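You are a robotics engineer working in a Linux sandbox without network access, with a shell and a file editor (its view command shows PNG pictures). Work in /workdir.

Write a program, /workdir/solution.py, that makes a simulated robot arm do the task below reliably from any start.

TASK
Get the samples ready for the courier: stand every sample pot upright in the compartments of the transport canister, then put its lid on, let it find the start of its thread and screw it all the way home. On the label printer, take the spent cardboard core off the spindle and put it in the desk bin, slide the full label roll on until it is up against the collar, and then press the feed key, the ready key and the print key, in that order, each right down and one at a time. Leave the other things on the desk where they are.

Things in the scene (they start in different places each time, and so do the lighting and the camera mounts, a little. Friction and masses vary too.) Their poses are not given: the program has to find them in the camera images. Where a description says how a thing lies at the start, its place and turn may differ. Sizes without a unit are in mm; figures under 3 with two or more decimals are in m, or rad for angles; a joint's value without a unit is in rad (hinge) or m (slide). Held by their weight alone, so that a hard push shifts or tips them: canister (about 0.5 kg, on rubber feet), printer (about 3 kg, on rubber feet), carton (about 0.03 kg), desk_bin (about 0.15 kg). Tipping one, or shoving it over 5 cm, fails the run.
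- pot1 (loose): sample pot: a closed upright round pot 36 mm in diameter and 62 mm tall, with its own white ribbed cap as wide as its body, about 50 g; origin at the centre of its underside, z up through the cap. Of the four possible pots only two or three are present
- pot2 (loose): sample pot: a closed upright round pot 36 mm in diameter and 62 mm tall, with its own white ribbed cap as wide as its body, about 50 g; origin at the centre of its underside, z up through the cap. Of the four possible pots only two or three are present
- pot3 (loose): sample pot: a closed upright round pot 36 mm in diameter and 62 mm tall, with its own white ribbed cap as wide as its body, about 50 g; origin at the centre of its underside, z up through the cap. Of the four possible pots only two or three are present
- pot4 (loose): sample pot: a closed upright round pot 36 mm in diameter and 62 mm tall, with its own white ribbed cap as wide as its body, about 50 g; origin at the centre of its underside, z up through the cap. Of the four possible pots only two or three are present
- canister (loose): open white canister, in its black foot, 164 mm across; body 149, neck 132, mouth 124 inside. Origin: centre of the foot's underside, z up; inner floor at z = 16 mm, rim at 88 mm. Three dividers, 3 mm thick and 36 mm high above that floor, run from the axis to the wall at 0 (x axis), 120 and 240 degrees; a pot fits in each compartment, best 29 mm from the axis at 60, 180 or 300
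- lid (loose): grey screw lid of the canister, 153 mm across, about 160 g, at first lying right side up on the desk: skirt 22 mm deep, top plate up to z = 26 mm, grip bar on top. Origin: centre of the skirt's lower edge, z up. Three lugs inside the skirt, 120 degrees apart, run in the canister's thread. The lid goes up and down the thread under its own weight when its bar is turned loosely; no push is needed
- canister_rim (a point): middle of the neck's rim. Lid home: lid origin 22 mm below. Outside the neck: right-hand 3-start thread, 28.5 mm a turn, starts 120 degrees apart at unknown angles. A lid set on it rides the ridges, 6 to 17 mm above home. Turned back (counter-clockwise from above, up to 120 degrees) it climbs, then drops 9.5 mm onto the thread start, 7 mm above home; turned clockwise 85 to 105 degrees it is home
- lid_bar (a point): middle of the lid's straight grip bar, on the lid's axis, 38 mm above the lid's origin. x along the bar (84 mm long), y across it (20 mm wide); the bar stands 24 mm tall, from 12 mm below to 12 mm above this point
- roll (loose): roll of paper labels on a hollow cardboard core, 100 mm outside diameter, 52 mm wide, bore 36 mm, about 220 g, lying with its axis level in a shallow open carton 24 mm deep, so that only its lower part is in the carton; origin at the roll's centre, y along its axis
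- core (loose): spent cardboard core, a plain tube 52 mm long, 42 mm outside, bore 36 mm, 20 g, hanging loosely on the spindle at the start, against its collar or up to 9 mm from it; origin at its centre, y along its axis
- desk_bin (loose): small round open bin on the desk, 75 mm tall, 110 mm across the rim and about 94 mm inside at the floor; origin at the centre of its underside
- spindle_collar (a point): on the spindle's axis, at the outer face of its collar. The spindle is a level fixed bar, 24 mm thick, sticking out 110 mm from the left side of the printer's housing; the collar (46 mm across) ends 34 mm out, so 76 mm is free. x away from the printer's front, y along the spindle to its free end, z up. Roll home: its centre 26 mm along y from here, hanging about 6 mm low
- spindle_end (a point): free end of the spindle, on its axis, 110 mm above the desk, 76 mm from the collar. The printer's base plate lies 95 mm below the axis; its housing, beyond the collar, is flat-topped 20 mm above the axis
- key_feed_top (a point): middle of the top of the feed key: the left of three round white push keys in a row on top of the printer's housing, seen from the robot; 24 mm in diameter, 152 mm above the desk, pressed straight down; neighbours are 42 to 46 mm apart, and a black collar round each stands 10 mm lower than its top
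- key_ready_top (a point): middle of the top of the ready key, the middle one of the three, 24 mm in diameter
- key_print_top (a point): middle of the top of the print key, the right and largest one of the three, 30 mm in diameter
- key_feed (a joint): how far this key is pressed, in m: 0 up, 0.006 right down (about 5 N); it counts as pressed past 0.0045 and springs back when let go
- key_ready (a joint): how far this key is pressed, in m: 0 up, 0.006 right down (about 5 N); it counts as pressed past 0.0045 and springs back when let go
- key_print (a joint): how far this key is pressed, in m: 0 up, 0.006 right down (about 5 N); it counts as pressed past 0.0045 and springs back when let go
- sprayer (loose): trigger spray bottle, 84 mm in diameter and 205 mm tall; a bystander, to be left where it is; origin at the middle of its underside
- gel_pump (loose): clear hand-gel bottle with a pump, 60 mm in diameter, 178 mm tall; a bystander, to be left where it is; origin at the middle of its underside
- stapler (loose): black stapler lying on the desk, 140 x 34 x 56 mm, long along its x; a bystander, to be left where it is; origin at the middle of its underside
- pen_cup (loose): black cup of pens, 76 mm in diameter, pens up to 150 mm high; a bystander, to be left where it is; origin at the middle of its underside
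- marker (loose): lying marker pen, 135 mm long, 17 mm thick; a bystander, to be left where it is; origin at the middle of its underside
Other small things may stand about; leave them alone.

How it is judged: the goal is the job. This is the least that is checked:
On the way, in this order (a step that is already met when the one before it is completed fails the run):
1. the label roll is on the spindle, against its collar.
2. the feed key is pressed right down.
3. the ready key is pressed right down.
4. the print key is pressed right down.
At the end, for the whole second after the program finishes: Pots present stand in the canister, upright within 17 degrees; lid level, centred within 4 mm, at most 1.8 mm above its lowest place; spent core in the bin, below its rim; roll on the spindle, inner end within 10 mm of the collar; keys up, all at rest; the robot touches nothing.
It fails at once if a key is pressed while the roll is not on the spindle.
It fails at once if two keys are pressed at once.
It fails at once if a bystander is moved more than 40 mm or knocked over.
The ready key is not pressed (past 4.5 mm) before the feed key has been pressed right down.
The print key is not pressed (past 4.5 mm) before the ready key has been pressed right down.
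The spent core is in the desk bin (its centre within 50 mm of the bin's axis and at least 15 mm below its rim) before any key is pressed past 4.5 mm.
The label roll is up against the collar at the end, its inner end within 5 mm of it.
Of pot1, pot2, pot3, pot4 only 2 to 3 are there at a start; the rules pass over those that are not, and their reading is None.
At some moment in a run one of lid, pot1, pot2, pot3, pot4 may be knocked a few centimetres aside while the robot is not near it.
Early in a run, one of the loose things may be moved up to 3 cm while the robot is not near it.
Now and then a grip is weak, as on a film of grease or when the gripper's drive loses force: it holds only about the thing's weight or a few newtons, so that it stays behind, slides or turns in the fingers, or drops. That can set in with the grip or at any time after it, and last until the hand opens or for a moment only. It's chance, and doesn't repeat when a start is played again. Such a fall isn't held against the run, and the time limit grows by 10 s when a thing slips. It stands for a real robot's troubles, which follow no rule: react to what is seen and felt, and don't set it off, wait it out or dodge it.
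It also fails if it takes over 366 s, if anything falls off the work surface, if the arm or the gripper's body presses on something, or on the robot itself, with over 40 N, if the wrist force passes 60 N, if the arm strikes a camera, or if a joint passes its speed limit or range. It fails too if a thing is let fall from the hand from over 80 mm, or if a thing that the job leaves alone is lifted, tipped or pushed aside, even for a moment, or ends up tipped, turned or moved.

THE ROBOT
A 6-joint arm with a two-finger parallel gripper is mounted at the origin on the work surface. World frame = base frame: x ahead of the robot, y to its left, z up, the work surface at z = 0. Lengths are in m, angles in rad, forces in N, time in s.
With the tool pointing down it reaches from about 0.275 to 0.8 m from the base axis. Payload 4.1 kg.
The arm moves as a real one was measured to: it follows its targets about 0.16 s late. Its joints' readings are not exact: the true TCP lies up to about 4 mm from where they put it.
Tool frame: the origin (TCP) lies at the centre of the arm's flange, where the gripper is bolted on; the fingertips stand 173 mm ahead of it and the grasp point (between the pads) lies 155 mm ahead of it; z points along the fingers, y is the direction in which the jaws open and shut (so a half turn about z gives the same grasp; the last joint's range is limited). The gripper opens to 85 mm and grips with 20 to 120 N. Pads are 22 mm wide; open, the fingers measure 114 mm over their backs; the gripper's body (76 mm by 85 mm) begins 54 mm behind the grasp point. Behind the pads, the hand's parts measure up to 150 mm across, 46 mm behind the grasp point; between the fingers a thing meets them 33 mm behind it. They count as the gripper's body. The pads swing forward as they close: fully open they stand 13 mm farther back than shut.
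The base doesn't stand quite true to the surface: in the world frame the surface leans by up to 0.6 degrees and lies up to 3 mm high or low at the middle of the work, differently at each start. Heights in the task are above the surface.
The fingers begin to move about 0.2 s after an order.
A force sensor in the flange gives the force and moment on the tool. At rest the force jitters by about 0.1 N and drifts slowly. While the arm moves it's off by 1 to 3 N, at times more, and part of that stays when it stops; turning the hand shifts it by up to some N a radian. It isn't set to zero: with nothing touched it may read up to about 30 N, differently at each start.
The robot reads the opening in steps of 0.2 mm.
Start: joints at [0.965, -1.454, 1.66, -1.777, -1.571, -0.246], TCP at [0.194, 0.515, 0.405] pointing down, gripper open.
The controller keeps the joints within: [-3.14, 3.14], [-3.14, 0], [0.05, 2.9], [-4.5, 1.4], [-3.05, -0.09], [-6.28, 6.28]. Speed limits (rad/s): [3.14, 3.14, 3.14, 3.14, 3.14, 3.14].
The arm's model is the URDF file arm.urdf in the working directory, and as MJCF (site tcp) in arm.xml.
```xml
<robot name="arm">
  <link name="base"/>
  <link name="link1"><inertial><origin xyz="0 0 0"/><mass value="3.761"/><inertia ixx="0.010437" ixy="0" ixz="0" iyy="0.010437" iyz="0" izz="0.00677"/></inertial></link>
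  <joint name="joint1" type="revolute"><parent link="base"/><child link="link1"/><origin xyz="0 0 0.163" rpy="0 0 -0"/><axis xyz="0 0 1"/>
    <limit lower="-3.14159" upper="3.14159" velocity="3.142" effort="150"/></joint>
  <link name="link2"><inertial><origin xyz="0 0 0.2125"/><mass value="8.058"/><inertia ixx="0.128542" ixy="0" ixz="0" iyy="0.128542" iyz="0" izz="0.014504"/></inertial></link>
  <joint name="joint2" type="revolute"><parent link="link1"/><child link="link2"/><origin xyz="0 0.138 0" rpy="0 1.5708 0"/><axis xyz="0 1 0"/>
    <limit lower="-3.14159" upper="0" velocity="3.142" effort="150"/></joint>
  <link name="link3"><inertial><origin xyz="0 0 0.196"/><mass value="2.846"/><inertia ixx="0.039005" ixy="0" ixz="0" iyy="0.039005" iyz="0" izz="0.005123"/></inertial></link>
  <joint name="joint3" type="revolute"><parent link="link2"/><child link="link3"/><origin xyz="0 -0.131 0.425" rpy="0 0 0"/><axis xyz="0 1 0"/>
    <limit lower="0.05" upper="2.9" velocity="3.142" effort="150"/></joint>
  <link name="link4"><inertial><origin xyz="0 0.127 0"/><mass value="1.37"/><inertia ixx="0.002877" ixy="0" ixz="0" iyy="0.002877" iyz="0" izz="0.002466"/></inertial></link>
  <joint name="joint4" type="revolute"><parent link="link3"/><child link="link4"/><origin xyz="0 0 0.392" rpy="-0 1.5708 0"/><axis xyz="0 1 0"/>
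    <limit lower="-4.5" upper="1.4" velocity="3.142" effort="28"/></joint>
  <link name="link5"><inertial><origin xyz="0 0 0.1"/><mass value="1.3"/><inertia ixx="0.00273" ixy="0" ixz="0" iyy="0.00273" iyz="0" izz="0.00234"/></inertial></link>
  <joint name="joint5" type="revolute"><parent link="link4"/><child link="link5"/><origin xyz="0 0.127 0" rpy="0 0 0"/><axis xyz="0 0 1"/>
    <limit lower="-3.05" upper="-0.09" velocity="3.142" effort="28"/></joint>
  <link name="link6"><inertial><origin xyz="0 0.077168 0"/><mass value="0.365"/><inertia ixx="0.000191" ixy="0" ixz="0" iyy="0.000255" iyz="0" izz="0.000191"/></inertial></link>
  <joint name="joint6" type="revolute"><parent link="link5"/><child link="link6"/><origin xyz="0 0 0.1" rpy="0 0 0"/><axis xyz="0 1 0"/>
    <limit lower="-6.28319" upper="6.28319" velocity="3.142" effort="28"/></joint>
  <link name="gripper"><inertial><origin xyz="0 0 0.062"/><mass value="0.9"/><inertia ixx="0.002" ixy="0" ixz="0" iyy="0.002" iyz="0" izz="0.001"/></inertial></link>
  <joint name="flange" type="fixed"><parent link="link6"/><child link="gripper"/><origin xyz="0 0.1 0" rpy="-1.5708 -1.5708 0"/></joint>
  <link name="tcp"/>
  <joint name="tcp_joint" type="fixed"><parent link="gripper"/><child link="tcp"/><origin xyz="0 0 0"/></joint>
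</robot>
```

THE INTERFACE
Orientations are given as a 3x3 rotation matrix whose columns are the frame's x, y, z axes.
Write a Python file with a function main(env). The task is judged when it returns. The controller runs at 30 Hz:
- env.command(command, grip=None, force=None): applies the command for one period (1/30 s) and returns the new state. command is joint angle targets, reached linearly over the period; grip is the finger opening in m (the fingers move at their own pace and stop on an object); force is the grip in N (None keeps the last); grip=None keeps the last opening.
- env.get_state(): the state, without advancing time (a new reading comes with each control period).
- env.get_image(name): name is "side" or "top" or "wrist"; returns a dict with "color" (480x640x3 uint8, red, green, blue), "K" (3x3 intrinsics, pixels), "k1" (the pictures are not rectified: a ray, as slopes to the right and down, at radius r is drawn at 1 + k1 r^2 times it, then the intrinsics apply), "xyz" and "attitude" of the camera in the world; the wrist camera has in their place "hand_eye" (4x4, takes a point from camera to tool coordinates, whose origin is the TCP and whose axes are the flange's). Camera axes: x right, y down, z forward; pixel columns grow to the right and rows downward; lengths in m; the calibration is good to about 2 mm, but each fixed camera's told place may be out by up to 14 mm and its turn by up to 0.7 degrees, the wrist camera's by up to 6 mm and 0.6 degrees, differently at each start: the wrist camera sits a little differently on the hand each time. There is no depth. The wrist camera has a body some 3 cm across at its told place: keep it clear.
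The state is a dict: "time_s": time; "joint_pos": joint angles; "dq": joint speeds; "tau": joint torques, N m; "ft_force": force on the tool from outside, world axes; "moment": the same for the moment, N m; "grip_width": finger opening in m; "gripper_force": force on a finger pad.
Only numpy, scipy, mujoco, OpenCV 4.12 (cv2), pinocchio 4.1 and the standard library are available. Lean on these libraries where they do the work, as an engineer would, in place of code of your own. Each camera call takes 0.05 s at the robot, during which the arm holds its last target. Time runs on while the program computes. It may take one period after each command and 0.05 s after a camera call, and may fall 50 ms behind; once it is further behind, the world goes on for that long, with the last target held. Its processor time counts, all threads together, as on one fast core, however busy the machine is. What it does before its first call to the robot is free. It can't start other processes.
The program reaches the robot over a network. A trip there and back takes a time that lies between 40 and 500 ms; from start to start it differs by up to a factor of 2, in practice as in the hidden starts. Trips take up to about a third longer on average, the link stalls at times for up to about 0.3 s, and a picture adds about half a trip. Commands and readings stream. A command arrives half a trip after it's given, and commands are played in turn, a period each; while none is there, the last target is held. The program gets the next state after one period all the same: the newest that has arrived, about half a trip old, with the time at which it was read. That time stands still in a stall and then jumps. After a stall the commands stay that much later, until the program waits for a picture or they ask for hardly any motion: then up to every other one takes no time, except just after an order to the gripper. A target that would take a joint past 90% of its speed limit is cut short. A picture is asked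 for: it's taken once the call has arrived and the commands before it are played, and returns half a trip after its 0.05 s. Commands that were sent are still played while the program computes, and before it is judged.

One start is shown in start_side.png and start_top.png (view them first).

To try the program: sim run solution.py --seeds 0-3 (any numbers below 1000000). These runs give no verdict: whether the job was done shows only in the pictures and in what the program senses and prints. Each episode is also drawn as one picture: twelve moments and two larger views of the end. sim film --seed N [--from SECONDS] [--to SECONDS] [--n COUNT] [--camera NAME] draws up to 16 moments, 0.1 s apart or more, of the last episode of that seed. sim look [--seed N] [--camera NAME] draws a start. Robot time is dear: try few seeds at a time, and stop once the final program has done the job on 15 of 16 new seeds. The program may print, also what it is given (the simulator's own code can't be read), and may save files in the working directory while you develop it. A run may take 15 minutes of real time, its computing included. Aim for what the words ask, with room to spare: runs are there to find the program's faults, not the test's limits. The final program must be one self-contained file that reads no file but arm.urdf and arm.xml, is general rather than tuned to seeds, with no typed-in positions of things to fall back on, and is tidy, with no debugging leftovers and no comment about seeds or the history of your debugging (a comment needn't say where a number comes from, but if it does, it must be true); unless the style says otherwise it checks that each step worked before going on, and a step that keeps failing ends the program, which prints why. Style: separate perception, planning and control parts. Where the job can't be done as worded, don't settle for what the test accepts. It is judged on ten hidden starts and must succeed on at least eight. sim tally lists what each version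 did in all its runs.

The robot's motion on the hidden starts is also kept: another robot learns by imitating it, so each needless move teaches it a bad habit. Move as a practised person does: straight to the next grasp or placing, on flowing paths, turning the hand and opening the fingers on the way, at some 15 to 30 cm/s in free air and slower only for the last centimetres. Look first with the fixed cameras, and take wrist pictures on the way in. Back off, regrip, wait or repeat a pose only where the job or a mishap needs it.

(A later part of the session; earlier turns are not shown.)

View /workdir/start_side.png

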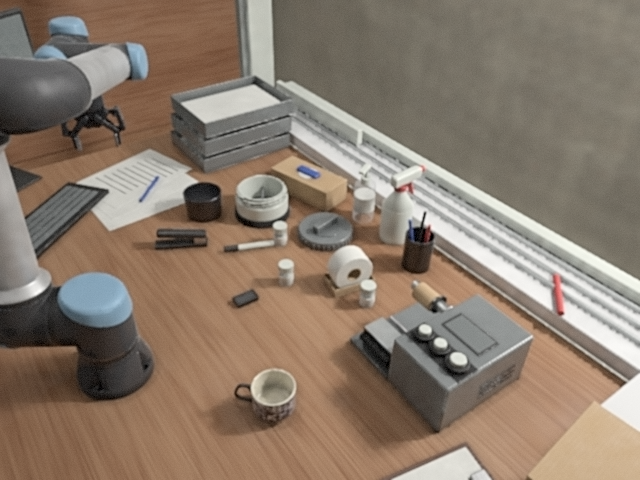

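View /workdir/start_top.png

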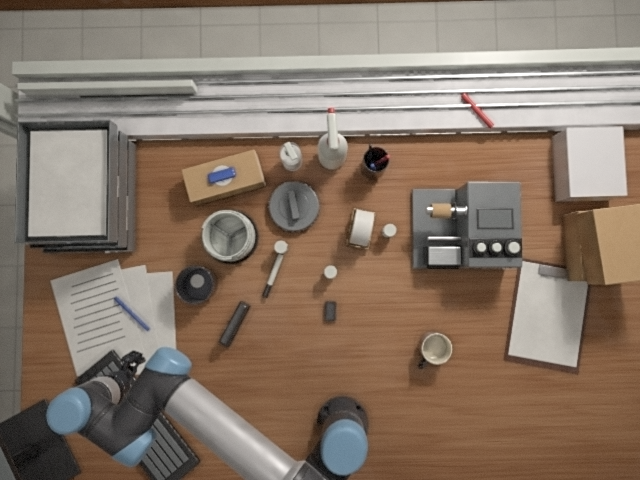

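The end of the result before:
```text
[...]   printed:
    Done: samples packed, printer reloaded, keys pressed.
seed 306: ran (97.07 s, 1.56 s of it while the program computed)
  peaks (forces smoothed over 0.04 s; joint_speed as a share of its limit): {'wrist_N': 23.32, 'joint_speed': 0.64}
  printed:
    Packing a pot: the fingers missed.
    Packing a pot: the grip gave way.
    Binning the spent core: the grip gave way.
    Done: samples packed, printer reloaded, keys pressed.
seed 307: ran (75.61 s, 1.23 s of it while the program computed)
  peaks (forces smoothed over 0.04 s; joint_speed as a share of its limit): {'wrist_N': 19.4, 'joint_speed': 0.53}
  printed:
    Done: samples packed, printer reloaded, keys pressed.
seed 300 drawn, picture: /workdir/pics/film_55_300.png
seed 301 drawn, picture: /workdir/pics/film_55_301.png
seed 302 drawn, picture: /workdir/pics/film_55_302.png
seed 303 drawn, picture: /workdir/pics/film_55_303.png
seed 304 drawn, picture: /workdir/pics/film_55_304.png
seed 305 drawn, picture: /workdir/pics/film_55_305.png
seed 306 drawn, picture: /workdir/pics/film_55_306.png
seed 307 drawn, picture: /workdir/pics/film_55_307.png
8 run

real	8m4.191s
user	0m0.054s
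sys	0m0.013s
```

```bash
cd /workdir; cat > dev/ends.py <<'E'
import sys,glob,cv2,numpy as np,os
ims=[]
for sd in sys.argv[1:]:
    f=max(glob.glob(f'/workdir/pics/film_*_{sd}.png'),key=os.path.getmtime); a=cv2.imread(f)
    im=np.hstack([np.vstack([a[:225,:300],a[450:675,900:]]),a[675:1125,600:]]); cv2.putText(im,sd,(500,25),0,.8,(0,0,255),2); ims.append(im)
while len(ims)%2: ims.append(ims[0]*0)
cv2.imwrite('/workdir/pics/a.png',np.vstack([np.hstack(ims[i:i+2]) for i in range(0,len(ims),2)]))
E
python dev/ends.py 300 301 302 303 304 305 306 307; sim film --seed 306 --from 2 --to 47 --n 16 --camera wrist
```

View /workdir/pics/a.png

```text
picture: /workdir/pics/part_1_306.png
```

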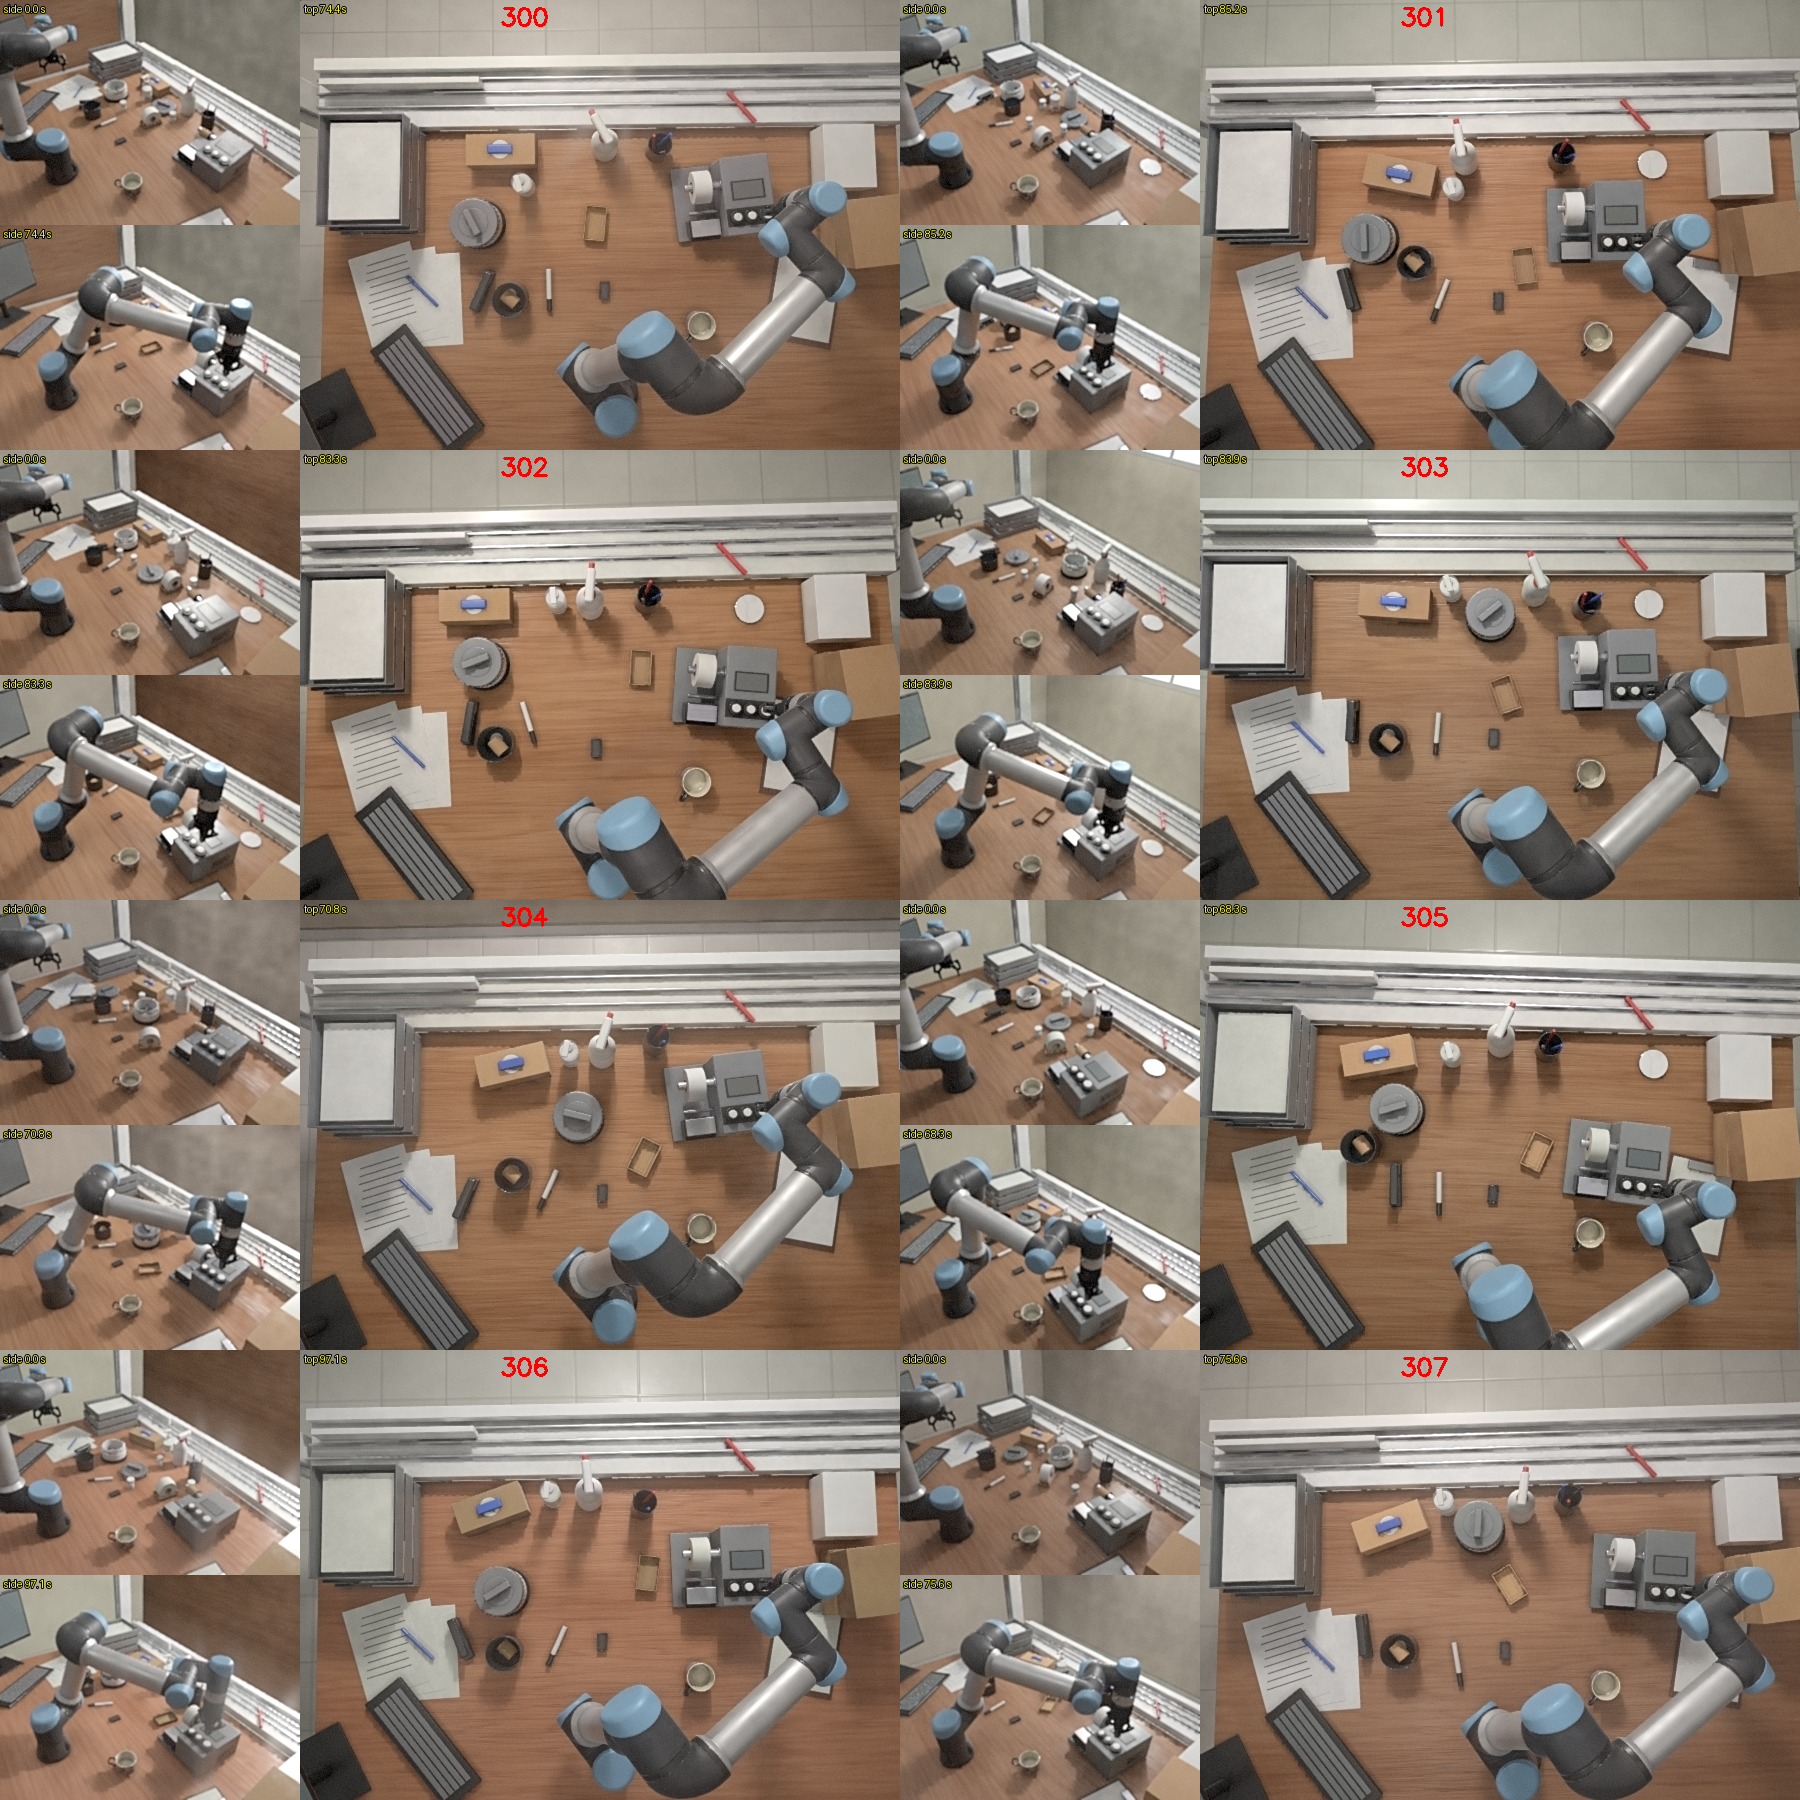

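View /workdir/pics/part_1_306.png

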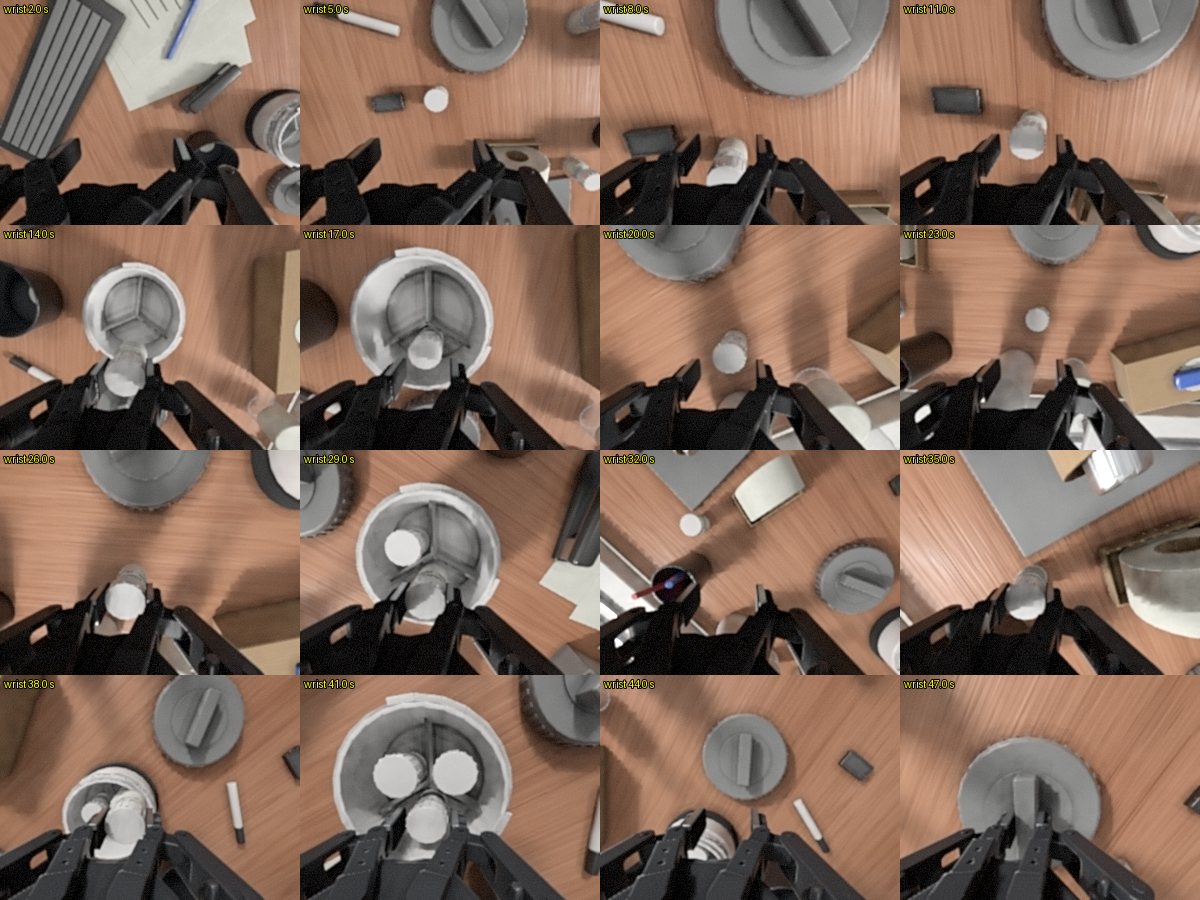

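```bash
cd /workdir; f=$(sim film --seed 306 --from 3.8 --to 6.8 --n 16 --camera wrist | sed 's/picture: //'); cp $f pics/a.png; grep -h "^pot \|^look [0-9] " data/run{17,18,19,21,3,106,119}.log | grep -B1 "^pot" | grep -v "^--"
```

View /workdir/pics/a.png

```text
look 0 4.8917 [0.4614 0.1099 0.18   1.211  0.    ]
pot [0.4924 0.1241 0.0651] 0.9846 (np.int64(49), np.int64(51))
look 2 14.425 [0.6047 0.1488 0.18   0.2094 0.    ]
pot [0.629  0.1592 0.0662] 0.9385 (np.int64(48), np.int64(52))
look 0 4.925 [0.4305 0.0725 0.18   1.3855 0.    ]
pot [0.4331 0.0927 0.0636] 0.9692 (np.int64(49), np.int64(46))
look 2 13.5583 [0.7115 0.0978 0.184  2.4086 0.    ]
pot [0.6936 0.117  0.0652] 0.9091 (np.int64(51), np.int64(50))
look 0 4.4083 [0.4245 0.0845 0.18   1.3855 0.    ]
pot [0.422  0.1003 0.0639] 0.9242 (np.int64(52), np.int64(53))
look 2 12.475 [0.6507 0.2237 0.18   0.5061 0.    ]
pot [0.6798 0.2384 0.0662] 0.9231 (np.int64(52), np.int64(50))
look 4 21.325 [ 0.6284  0.0009  0.18   -2.6354  0.    ]
pot [ 0.5694 -0.0329  0.0638] 0.9571 (np.int64(34), np.int64(41))
look 0 4.3917 [0.5115 0.1145 0.18   1.3855 0.    ]
pot [0.5073 0.1288 0.0638] 0.8906 (np.int64(51), np.int64(50))
look 2 12.6 [0.5092 0.0015 0.18   2.6354 0.    ]
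pot [0.4837 0.0169 0.0659] 0.9848 (np.int64(50), np.int64(51))
look 4 21.125 [0.6794 0.3032 0.18   2.81   0.    ]
pot [0.6494 0.3118 0.0641] 0.9385 (np.int64(49), np.int64(50))
look 0 3.75 [0.4825 0.2382 0.18   0.8619 0.    ]
pot [0.5032 0.2721 0.0628] 0.9697 (np.int64(54), np.int64(51))
look 2 12.425 [ 0.3893 -0.0214  0.18   -0.5411  0.    ]
pot [ 0.4176 -0.0373  0.0624] 1.0 (np.int64(51), np.int64(49))
look 3 16.5333 [ 0.4235 -0.0079  0.18   -1.7651  0.    ]
pot [ 0.4185 -0.0364  0.0612] 1.0 (np.int64(50), np.int64(50))
look 0 4.475 [0.6628 0.2205 0.18   2.4327 0.    ]
pot [0.6446 0.2491 0.0619] 0.9077 (np.int64(53), np.int64(50))
look 2 12.675 [0.4956 0.0754 0.18   0.8029 0.    ]
pot [0.519  0.0936 0.0652] 0.9848 (np.int64(52), np.int64(48))
look 0 4.15 [0.5107 0.0999 0.18   2.0837 0.    ]
pot [0.5018 0.1112 0.0637] 0.9242 (np.int64(48), np.int64(53))
look 2 12.0167 [ 0.7444 -0.0585  0.2517  2.9671  0.    ]
pot [ 0.719  -0.0519  0.0654] 0.9615 (np.int64(51), np.int64(51))
look 4 20.725 [0.646  0.155  0.18   1.5708 0.    ]
pot [0.6394 0.1871 0.0661] 0.9242 (np.int64(47), np.int64(52))
```

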